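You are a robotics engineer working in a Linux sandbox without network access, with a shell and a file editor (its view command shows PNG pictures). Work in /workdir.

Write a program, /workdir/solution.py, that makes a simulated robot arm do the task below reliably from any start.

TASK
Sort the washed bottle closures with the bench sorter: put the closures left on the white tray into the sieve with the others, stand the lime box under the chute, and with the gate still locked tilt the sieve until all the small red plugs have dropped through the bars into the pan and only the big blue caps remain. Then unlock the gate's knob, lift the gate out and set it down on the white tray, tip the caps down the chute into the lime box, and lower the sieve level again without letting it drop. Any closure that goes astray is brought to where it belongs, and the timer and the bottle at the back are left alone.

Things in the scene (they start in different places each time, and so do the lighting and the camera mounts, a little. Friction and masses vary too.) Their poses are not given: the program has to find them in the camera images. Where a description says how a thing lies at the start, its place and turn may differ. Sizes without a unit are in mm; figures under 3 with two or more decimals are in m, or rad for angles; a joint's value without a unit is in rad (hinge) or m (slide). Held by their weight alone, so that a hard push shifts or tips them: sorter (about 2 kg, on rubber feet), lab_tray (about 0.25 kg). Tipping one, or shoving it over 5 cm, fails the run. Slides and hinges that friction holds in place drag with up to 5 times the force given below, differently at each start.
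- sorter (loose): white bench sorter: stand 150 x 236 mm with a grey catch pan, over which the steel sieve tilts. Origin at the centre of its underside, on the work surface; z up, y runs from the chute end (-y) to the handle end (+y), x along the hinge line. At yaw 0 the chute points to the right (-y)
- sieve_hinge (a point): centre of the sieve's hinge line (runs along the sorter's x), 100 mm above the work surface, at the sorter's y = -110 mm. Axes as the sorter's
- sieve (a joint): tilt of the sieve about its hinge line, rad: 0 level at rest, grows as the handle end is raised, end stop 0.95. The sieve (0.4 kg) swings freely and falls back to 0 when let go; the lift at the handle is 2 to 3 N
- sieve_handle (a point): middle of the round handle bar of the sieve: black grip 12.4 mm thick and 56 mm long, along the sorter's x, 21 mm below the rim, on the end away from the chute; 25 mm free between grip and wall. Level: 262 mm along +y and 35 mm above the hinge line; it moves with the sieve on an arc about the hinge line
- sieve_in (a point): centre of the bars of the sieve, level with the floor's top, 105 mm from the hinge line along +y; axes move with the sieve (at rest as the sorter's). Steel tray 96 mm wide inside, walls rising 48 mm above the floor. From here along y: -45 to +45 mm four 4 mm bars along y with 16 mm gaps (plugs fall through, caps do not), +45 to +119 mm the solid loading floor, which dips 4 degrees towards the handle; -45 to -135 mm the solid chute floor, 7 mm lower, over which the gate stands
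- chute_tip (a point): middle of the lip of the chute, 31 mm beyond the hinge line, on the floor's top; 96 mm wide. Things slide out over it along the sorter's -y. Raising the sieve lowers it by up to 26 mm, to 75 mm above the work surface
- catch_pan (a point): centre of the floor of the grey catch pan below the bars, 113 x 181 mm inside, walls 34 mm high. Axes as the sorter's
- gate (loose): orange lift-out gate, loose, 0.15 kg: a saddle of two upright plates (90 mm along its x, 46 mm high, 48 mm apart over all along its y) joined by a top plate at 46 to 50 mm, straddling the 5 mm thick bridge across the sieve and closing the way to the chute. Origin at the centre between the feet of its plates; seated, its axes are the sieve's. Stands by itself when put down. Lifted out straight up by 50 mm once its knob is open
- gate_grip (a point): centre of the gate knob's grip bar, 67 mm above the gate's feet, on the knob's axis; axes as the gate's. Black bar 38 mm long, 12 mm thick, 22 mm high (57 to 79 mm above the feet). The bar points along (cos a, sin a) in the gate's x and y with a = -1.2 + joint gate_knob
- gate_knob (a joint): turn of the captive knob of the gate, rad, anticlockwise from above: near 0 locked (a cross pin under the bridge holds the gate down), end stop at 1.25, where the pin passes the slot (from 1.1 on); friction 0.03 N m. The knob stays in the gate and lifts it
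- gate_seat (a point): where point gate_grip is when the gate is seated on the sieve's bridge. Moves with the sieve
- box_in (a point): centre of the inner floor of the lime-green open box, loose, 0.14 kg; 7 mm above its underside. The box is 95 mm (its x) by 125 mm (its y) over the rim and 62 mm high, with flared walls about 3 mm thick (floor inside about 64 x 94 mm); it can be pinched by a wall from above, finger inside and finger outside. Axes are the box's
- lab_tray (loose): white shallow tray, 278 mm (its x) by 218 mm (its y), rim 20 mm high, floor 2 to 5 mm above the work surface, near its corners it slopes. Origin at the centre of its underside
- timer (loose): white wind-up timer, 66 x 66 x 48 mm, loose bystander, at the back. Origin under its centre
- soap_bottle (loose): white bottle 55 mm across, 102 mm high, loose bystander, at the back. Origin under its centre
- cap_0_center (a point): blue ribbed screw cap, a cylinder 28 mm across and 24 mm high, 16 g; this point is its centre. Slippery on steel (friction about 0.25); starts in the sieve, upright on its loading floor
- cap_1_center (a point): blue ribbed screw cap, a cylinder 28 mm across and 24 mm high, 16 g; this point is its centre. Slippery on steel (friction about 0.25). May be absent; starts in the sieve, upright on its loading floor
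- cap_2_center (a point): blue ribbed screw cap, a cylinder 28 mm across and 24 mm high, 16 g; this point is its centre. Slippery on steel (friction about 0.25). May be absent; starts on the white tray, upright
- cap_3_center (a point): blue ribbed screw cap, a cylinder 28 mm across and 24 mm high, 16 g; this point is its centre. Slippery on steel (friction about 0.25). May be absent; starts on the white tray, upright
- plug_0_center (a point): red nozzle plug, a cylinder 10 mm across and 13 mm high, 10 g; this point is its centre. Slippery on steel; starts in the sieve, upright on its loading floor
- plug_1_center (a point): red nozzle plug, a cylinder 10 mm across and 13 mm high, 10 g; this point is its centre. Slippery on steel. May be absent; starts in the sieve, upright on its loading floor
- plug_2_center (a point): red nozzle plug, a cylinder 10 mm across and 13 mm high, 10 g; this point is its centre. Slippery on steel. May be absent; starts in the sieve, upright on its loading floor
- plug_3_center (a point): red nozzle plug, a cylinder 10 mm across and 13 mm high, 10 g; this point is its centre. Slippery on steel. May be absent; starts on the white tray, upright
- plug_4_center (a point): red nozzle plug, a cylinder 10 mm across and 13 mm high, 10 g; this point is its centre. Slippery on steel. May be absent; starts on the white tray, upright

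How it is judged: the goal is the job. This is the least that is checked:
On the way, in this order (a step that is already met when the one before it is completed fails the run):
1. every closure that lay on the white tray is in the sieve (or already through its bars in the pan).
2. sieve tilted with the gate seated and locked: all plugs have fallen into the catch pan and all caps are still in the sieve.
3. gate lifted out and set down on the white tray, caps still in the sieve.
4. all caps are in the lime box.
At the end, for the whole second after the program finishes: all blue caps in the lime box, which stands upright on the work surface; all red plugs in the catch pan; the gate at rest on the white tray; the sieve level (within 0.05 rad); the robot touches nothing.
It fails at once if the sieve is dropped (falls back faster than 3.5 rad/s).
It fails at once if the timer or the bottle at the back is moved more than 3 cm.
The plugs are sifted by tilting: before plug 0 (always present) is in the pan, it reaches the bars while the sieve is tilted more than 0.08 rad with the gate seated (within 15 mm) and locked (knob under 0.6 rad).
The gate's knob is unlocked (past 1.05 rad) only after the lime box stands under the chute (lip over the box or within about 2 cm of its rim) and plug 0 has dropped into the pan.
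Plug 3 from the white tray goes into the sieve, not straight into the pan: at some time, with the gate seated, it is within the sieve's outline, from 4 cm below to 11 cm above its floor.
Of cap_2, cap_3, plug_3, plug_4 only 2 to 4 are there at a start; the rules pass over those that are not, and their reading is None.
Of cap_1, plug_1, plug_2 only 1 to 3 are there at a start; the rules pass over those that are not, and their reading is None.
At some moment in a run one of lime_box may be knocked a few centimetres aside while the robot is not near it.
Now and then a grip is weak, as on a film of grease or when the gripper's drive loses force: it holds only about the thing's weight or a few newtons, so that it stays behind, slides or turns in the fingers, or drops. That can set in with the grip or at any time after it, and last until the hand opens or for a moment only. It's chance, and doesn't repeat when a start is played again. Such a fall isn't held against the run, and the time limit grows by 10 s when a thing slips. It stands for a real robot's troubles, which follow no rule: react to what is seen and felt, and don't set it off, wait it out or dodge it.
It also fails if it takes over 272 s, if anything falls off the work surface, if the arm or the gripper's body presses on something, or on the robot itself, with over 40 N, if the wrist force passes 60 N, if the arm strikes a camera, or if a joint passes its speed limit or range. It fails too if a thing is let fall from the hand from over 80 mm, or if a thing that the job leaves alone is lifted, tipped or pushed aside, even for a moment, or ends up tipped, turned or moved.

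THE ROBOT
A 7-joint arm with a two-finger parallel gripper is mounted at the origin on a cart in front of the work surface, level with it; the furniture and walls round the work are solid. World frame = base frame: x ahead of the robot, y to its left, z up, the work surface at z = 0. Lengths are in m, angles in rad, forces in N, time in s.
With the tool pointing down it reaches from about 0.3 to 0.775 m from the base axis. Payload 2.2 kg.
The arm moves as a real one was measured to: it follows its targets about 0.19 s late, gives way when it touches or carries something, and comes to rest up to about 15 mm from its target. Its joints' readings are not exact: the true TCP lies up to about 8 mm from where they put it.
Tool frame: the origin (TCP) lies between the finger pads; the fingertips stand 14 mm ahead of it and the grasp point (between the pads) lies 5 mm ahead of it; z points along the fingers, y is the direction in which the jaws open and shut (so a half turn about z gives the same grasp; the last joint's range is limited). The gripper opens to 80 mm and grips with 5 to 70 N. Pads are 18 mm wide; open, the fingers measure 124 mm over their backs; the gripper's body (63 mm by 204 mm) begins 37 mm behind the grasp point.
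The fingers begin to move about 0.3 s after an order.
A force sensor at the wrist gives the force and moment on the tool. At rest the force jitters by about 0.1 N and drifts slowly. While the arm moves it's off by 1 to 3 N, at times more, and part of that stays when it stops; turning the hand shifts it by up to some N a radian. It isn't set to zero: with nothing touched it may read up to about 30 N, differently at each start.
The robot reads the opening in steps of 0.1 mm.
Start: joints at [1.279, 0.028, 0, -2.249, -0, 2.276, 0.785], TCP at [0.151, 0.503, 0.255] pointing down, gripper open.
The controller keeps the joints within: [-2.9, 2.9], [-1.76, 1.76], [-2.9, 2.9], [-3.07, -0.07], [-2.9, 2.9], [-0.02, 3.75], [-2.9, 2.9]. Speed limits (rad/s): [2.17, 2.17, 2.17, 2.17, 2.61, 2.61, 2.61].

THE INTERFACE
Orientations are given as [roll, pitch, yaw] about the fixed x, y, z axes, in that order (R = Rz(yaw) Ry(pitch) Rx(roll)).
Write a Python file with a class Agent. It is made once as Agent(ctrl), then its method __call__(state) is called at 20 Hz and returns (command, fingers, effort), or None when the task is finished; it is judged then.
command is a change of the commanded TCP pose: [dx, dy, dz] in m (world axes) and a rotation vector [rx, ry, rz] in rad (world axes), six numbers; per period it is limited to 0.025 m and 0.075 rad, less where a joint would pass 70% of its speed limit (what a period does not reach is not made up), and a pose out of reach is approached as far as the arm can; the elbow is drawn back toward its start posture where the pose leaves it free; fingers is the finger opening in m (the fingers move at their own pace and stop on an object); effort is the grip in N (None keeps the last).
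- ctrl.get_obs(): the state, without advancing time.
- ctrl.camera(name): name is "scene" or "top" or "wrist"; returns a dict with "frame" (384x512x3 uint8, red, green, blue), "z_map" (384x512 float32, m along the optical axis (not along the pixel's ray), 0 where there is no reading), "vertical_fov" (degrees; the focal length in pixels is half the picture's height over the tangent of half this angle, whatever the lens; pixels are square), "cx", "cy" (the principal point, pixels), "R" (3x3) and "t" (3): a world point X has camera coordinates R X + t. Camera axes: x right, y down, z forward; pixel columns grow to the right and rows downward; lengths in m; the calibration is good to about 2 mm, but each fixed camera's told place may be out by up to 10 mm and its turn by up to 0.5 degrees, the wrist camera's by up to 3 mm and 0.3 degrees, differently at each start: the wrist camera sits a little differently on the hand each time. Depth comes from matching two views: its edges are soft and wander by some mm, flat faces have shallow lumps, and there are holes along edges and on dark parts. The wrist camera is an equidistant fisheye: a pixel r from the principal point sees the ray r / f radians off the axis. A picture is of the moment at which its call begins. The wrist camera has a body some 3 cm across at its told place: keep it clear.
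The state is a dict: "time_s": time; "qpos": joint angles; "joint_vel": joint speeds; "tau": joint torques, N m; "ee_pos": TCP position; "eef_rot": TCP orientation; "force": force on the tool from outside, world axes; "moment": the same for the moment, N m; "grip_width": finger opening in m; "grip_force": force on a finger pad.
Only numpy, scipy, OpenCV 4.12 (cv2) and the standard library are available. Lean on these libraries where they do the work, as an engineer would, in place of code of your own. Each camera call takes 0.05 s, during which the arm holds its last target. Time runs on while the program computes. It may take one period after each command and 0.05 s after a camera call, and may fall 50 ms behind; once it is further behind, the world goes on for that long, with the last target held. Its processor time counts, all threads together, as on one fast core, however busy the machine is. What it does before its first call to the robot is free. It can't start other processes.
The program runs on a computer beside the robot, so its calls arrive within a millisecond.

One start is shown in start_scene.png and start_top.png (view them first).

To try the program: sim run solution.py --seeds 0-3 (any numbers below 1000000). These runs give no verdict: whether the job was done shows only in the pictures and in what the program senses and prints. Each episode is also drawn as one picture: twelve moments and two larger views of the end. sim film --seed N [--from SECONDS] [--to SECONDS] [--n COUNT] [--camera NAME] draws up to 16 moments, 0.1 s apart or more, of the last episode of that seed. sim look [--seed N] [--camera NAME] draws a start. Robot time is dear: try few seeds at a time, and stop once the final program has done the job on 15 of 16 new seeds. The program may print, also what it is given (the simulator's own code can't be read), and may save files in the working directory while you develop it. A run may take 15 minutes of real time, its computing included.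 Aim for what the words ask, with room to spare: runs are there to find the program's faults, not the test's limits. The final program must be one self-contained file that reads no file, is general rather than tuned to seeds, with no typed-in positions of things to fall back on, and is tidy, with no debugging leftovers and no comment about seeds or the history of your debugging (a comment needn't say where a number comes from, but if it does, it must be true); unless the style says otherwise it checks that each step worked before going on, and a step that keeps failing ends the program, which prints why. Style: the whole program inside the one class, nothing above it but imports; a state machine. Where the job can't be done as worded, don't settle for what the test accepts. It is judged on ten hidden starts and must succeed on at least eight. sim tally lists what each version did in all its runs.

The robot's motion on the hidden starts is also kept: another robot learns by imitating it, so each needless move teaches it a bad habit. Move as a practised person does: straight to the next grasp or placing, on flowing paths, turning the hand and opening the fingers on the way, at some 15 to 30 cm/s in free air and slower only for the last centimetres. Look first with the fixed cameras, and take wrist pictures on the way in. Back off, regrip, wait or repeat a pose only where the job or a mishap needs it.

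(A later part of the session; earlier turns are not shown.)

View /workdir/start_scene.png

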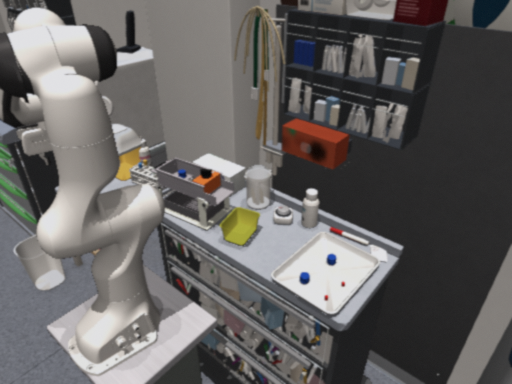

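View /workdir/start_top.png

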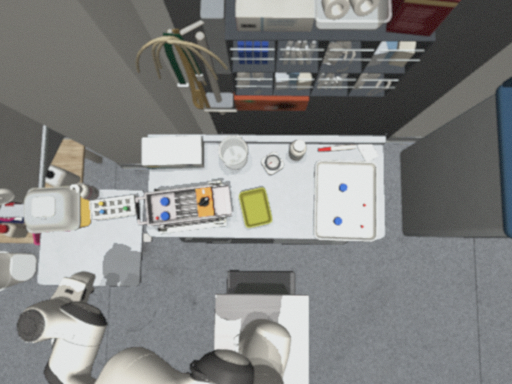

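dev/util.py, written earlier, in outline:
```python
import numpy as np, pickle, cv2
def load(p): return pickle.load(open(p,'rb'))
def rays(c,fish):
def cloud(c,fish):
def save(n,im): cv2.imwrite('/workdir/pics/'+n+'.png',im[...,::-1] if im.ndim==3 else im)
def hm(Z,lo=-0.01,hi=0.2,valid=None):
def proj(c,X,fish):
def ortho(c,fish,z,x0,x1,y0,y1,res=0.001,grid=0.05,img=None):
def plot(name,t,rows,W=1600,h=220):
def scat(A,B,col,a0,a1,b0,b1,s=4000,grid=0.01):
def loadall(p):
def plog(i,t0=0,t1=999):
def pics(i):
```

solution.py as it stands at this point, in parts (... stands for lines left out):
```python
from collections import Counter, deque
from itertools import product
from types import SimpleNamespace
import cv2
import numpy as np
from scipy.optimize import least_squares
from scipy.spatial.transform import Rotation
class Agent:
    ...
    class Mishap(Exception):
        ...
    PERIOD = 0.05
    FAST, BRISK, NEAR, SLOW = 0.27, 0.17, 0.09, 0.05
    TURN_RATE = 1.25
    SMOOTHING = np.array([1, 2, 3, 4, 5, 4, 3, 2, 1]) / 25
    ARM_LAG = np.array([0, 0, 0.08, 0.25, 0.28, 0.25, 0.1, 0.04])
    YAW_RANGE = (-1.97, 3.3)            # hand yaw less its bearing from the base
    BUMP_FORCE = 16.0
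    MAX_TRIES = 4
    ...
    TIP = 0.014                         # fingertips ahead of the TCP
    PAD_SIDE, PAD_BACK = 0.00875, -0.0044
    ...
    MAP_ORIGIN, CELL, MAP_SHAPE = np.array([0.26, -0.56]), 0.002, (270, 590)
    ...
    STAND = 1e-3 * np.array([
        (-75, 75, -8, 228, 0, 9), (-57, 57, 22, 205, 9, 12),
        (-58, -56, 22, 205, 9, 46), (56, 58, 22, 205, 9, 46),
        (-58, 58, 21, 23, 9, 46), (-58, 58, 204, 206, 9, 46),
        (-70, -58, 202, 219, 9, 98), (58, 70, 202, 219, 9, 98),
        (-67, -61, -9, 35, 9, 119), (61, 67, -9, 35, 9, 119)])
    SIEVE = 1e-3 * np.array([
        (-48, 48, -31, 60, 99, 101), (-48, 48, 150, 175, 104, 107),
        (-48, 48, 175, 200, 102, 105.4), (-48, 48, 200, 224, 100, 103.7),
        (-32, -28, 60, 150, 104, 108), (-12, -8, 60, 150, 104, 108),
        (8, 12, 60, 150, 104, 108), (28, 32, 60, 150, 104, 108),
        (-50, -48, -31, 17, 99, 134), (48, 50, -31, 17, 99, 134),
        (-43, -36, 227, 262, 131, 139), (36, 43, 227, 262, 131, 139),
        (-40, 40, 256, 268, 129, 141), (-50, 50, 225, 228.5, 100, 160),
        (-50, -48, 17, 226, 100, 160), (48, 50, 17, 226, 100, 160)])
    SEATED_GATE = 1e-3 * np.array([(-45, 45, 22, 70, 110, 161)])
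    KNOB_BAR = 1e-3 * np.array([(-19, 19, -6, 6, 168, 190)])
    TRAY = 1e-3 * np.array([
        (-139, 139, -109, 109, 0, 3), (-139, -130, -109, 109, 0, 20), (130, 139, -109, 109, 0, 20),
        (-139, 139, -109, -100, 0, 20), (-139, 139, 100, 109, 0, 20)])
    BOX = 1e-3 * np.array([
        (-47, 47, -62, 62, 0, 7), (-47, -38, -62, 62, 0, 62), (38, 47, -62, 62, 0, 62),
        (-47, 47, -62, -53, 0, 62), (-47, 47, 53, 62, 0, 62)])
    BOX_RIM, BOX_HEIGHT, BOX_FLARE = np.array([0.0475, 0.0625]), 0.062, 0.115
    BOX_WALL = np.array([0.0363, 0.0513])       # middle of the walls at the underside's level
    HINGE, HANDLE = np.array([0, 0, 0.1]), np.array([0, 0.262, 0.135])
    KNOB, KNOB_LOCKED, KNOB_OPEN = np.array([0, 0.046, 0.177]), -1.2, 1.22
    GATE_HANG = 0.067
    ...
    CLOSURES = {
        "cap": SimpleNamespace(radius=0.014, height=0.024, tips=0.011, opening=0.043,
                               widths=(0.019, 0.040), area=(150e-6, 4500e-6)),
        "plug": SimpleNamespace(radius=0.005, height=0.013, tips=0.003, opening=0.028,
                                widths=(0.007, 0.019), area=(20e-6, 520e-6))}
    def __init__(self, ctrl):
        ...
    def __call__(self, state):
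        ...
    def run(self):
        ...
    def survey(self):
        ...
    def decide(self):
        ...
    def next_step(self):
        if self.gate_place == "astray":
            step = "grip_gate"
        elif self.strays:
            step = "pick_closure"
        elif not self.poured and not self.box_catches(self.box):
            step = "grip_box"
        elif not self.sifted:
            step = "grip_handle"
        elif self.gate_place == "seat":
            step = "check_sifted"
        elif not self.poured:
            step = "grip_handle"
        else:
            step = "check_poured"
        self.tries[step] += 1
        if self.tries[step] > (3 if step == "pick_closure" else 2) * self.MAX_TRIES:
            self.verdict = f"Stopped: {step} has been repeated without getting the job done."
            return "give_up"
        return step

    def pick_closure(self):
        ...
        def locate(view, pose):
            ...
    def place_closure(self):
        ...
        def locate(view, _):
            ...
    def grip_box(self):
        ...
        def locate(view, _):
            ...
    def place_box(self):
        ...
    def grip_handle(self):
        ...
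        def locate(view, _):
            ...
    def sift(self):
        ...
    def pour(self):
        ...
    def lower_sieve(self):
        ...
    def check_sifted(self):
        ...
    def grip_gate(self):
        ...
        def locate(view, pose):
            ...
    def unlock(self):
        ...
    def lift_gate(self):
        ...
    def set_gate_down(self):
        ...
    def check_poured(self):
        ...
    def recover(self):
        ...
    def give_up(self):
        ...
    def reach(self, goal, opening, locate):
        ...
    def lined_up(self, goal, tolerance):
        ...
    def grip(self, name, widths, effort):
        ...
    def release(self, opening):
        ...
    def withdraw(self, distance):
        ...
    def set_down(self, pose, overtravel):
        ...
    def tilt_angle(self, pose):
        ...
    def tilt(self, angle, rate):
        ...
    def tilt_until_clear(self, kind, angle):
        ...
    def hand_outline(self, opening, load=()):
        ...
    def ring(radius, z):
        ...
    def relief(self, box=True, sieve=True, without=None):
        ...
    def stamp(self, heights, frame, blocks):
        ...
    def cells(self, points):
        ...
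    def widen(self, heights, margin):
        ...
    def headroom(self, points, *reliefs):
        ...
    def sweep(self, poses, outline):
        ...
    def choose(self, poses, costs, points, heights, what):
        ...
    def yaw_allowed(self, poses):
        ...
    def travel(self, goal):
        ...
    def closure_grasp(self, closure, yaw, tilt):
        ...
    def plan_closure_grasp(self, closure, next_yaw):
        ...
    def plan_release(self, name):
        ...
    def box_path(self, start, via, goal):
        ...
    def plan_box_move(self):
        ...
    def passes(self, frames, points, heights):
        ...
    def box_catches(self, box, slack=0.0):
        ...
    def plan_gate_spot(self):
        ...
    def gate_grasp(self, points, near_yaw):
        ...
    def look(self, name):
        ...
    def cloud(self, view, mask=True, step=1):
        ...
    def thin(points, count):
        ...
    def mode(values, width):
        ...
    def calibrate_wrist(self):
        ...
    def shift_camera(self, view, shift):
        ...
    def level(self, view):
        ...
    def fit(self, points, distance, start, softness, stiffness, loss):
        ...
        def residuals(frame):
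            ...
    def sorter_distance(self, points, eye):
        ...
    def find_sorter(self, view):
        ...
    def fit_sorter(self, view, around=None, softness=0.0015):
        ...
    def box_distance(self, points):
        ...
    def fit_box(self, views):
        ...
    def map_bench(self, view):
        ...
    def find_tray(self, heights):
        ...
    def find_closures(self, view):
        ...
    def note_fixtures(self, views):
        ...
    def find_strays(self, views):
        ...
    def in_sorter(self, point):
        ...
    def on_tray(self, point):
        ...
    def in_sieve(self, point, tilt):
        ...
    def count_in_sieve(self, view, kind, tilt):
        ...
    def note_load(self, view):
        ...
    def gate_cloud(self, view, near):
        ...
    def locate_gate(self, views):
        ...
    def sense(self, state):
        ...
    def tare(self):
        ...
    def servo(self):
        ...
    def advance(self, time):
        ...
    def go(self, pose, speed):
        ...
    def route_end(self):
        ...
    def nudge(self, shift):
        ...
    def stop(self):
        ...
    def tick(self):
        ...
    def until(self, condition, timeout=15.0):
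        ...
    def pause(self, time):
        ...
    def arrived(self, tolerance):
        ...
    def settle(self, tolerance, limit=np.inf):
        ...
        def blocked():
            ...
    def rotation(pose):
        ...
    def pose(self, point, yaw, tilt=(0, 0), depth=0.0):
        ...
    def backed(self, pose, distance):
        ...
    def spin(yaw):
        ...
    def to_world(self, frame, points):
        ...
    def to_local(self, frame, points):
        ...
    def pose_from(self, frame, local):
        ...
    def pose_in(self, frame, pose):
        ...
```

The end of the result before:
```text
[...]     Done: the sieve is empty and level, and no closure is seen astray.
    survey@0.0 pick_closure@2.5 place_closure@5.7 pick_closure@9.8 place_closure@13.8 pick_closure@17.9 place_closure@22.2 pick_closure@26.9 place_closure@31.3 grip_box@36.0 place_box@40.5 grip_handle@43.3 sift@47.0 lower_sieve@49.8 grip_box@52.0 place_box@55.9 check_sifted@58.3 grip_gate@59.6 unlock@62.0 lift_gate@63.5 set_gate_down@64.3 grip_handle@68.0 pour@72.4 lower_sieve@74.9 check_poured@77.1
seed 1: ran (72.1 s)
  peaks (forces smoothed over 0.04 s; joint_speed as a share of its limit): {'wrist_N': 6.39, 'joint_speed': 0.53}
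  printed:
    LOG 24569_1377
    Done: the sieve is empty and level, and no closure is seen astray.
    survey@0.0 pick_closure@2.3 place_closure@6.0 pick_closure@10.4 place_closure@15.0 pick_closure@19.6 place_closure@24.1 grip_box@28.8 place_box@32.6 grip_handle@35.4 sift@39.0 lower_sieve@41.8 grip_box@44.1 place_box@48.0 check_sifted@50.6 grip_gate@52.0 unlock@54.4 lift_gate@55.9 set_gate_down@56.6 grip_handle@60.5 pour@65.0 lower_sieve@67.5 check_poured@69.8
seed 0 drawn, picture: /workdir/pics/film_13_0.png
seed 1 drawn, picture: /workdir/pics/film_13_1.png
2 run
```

```bash
cd /workdir/dev; python3 - <<'E'
from util import *
plog('24569_1376',44);sheet('24569_1376',t0=56,sc=.9,n=16)
E
sim tally
```

View /workdir/pics/p.png

View /workdir/pics/w.png

View /workdir/pics/film_13_1.png

```text
version 1, dev/cap.py: 8 runs, on seeds 0-7; peak wrist force 0 N, highest fall 0 mm, largest shift of a thing to be left alone 0 mm
version 2, dev/ex1.py: 1 runs, on seeds 0; peak wrist force 2 N, highest fall 0 mm, largest shift of a thing to be left alone 0 mm
version 3, dev/run.py: 1 runs, on seeds 0; peak wrist force 3 N, highest fall 19 mm, largest shift of a thing to be left alone 0 mm
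version 4, dev/run.py: 1 runs, on seeds 0; peak wrist force 10 N, highest fall 129 mm, largest shift of a thing to be left alone 0 mm
version 5, dev/run.py: 2 runs, on seeds 0-1; peak wrist force 10 N, highest fall 134 mm, largest shift of a thing to be left alone 0 mm
The program as it stands hasn't run.
```

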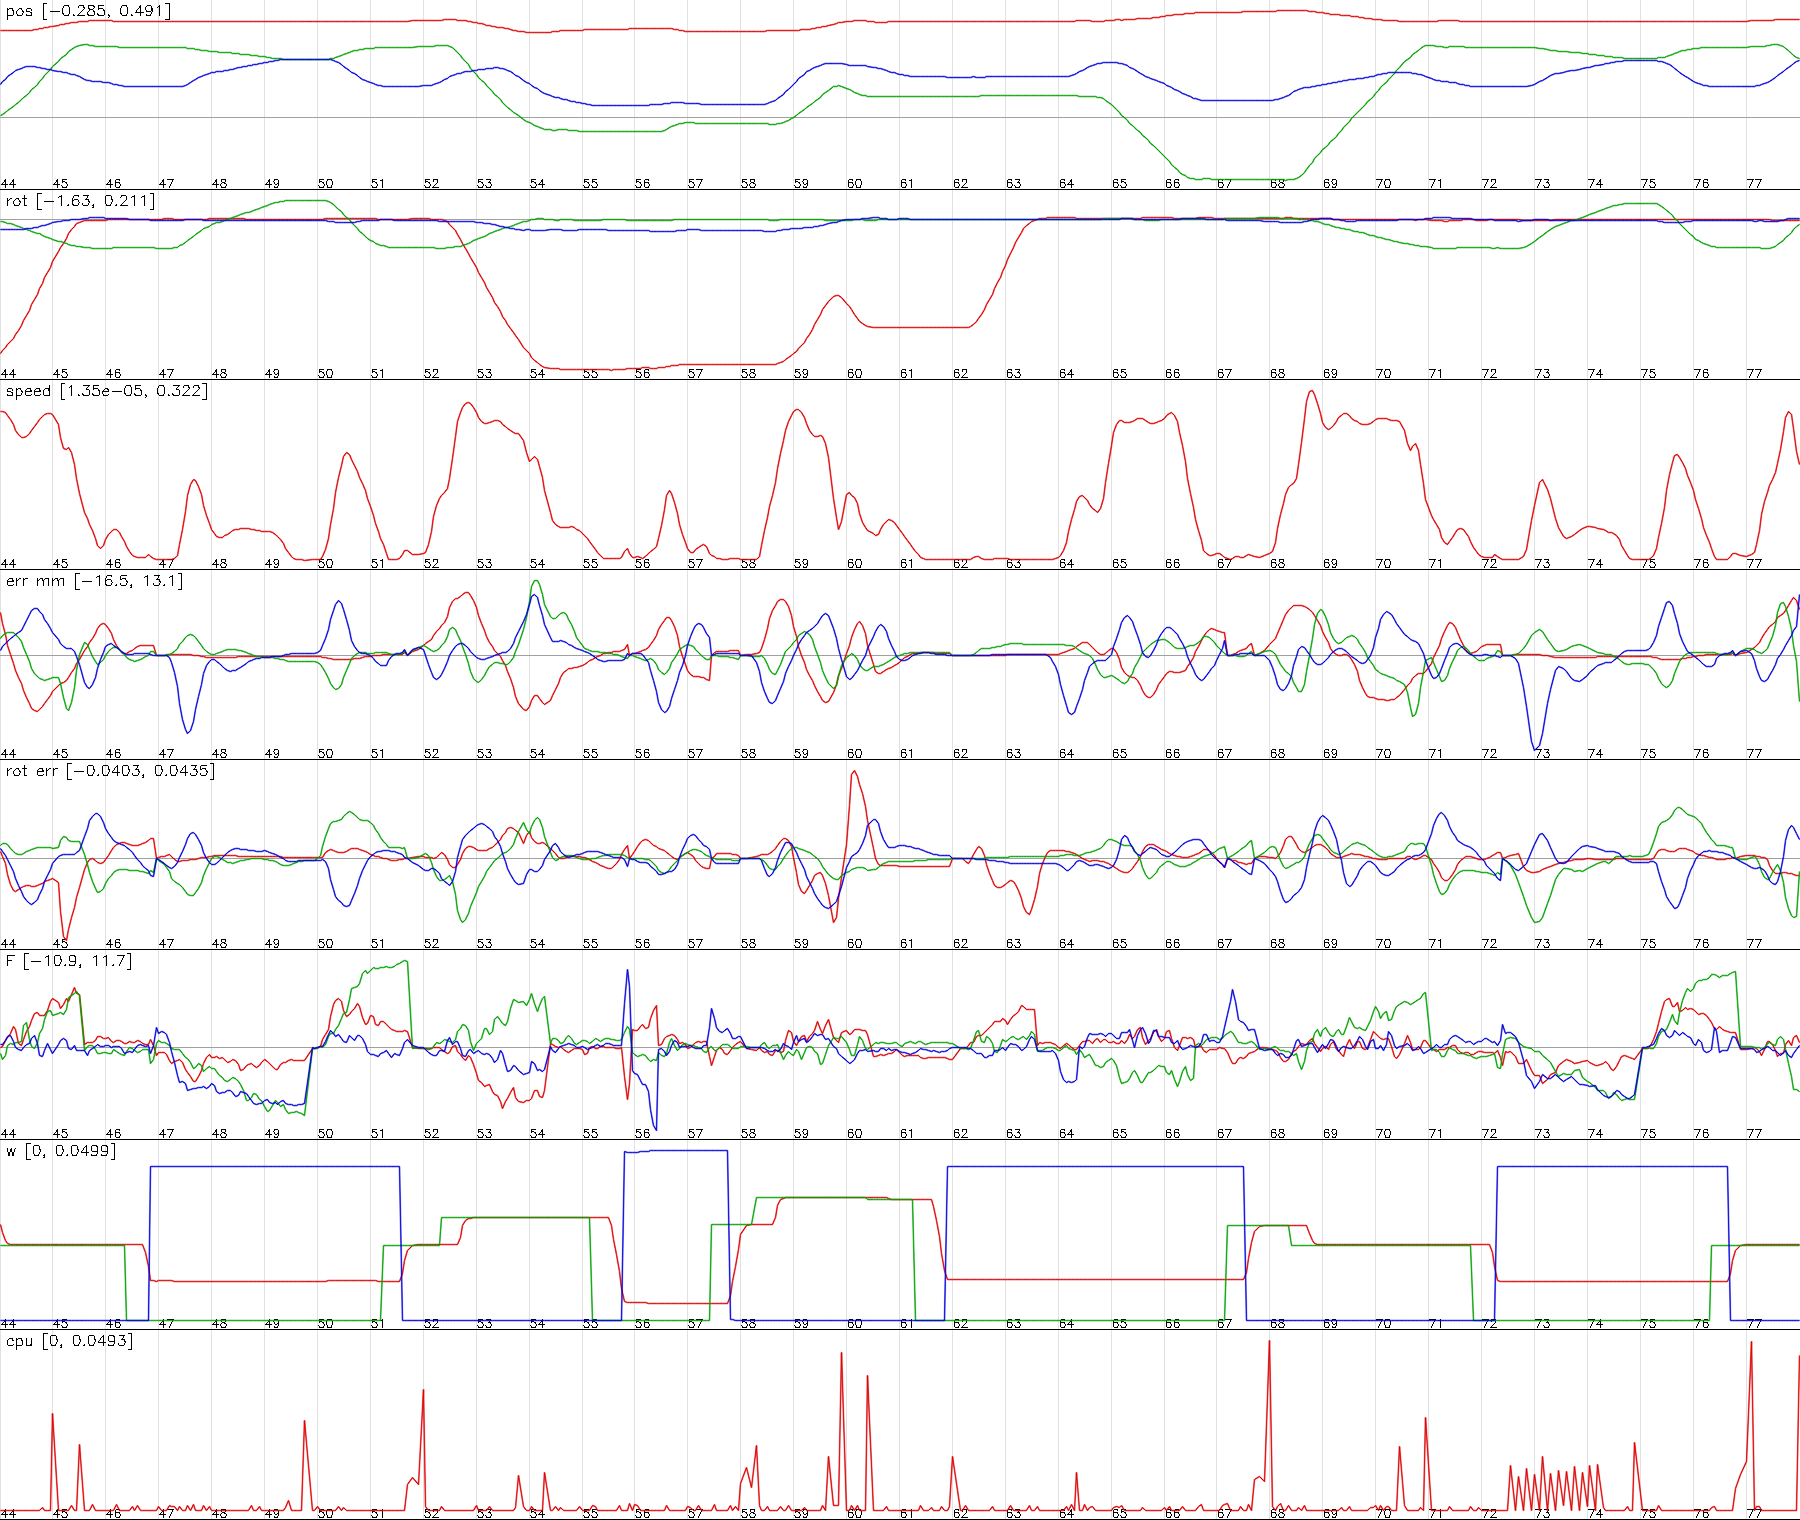

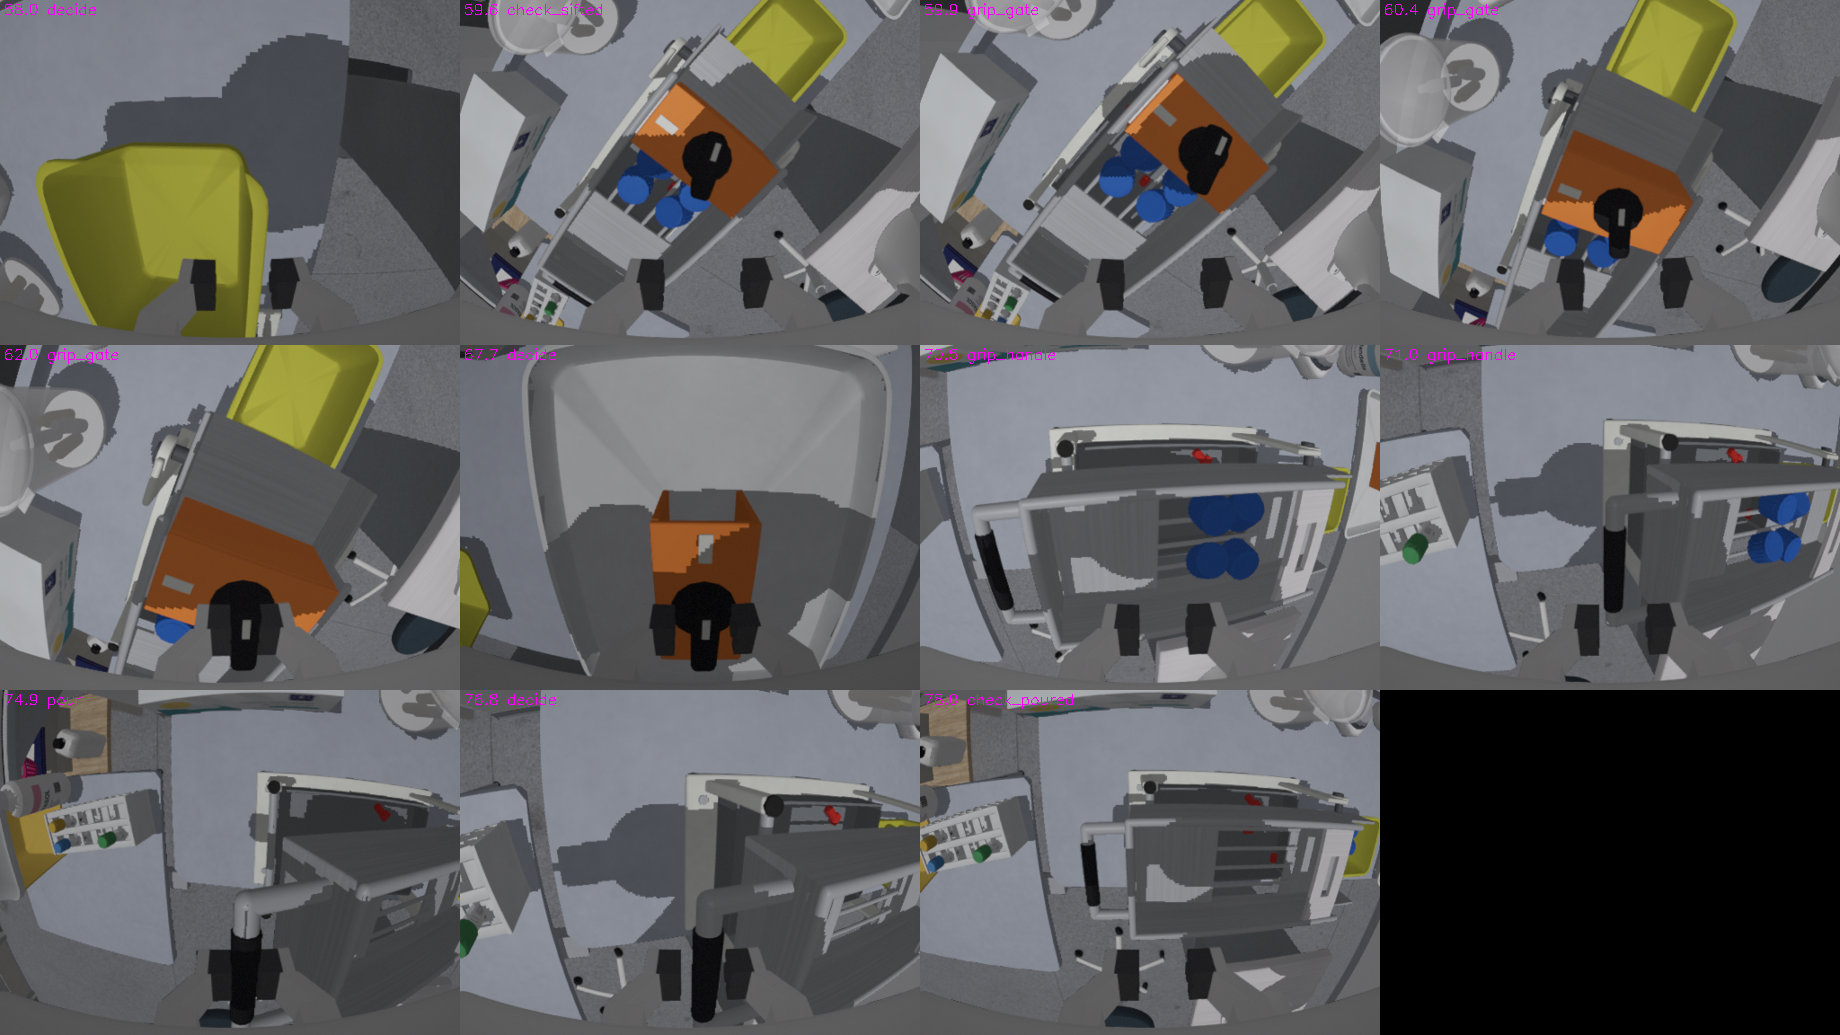

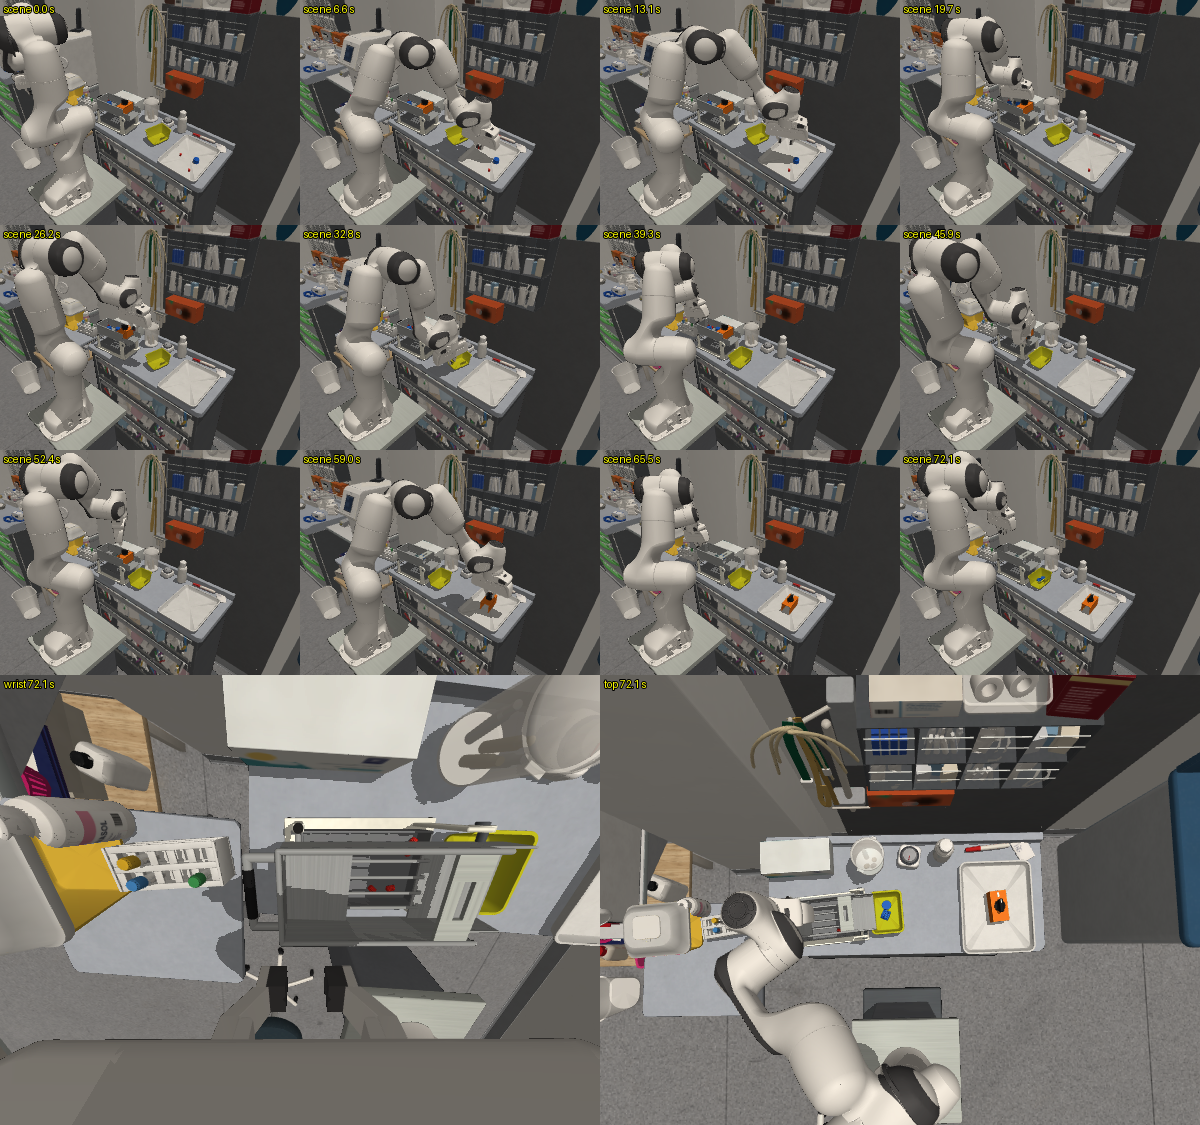

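```bash
cd /workdir; cat > dev/only_sift.py <<'E'
_ns={}
exec(open('/workdir/solution.py').read(),_ns)
class Agent(_ns['Agent']):
    def next_step(s):
        s.verdict='sift only'
        return 'end' if s.sifted else 'grip_handle'
E
cat > dev/only_load.py <<'E'
_ns={}
exec(open('/workdir/solution.py').read(),_ns)
class Agent(_ns['Agent']):
    def next_step(s):
        s.verdict='load only'
        return 'pick_closure' if s.strays else 'end'
E
sim run dev/only_sift.py --seeds 0; sim run dev/only_load.py --seeds 0; sim tally | tail -3
cd dev; python3 - <<'E'
from util import *
np.set_printoptions(precision=4,suppress=True,linewidth=200)
p=None
for l in loadall('/workdir/data/log_24569_1377.pkl'):
    k=str(l['box'])
    if k!=p: print('%.1f'%l['st']['time_s'],l['name'],l['sorter'],k)
    p=k
E
```

```text
seed 0: ran (12.45 s)
  peaks (forces smoothed over 0.04 s; joint_speed as a share of its limit): {'wrist_N': 6.15, 'joint_speed': 0.7}
  printed:
    sift only
seed 0 drawn, picture: /workdir/pics/film_14_0.png
1 run
seed 0: ran (37.3 s)
  peaks (forces smoothed over 0.04 s; joint_speed as a share of its limit): {'wrist_N': 3.18, 'joint_speed': 0.51}
  printed:
    load only
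seed 0 drawn, picture: /workdir/pics/film_15_0.png
1 run
version 6, dev/only_sift.py: 1 runs, on seeds 0; peak wrist force 6 N, highest fall 124 mm, largest shift of a thing to be left alone 0 mm
version 7, dev/only_load.py: 1 runs, on seeds 0; peak wrist force 3 N, highest fall 15 mm, largest shift of a thing to be left alone 0 mm
The program as it stands hasn't run.
0.0 survey [0.4593 0.1238 0.0016 0.1175] [ 0.484  -0.0515 -0.0007  1.2827]
2.2 survey [0.465  0.1071 0.0028 0.0682] [ 0.4897 -0.0683  0.0005  1.2827]
10.4 pick_closure [0.464  0.1092 0.0027 0.0684] [ 0.4897 -0.0676  0.0006  1.3234]
19.6 pick_closure [0.4659 0.1085 0.0021 0.0702] [ 0.4894 -0.0668  0.0016  1.3178]
28.8 grip_box [0.4647 0.1098 0.0017 0.0661] [ 0.4897 -0.068   0.0015  1.3107]
30.6 grip_box [0.4647 0.1098 0.0017 0.0661] [ 0.4937 -0.0686  0.0017  1.2781]
31.1 grip_box [0.4647 0.1098 0.0017 0.0661] [ 0.4944 -0.0686  0.0013  1.2914]
34.5 place_box [0.4647 0.1098 0.0017 0.0661] [0.4689 0.0464 0.0013 1.6369]
35.4 grip_handle [0.4647 0.1098 0.0017 0.0661] [0.4626 0.0448 0.0029 1.6364]
44.1 grip_box [0.4639 0.1092 0.0033 0.0656] [0.4385 0.0151 0.001  1.6427]
45.9 grip_box [0.4639 0.1092 0.0033 0.0656] [0.4444 0.0161 0.0014 1.6224]
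46.4 grip_box [0.4639 0.1092 0.0033 0.0656] [0.4442 0.0164 0.0009 1.6286]
49.8 place_box [0.4639 0.1092 0.0033 0.0656] [0.4681 0.0458 0.0009 1.6364]
50.6 check_sifted [0.4639 0.1092 0.0033 0.0656] [0.4652 0.0445 0.003  1.6344]
54.4 unlock [0.4671 0.1064 0.0028 0.0657] [0.4674 0.0445 0.002  1.6249]
60.5 grip_handle [0.4671 0.1064 0.0028 0.0657] [0.4649 0.0442 0.0002 1.653 ]
69.8 check_poured [0.4642 0.1092 0.0034 0.066 ] [0.4653 0.0448 0.0017 1.6365]
70.7 check_poured [0.4642 0.1092 0.0034 0.066 ] [0.4645 0.0445 0.0019 1.631 ]
```

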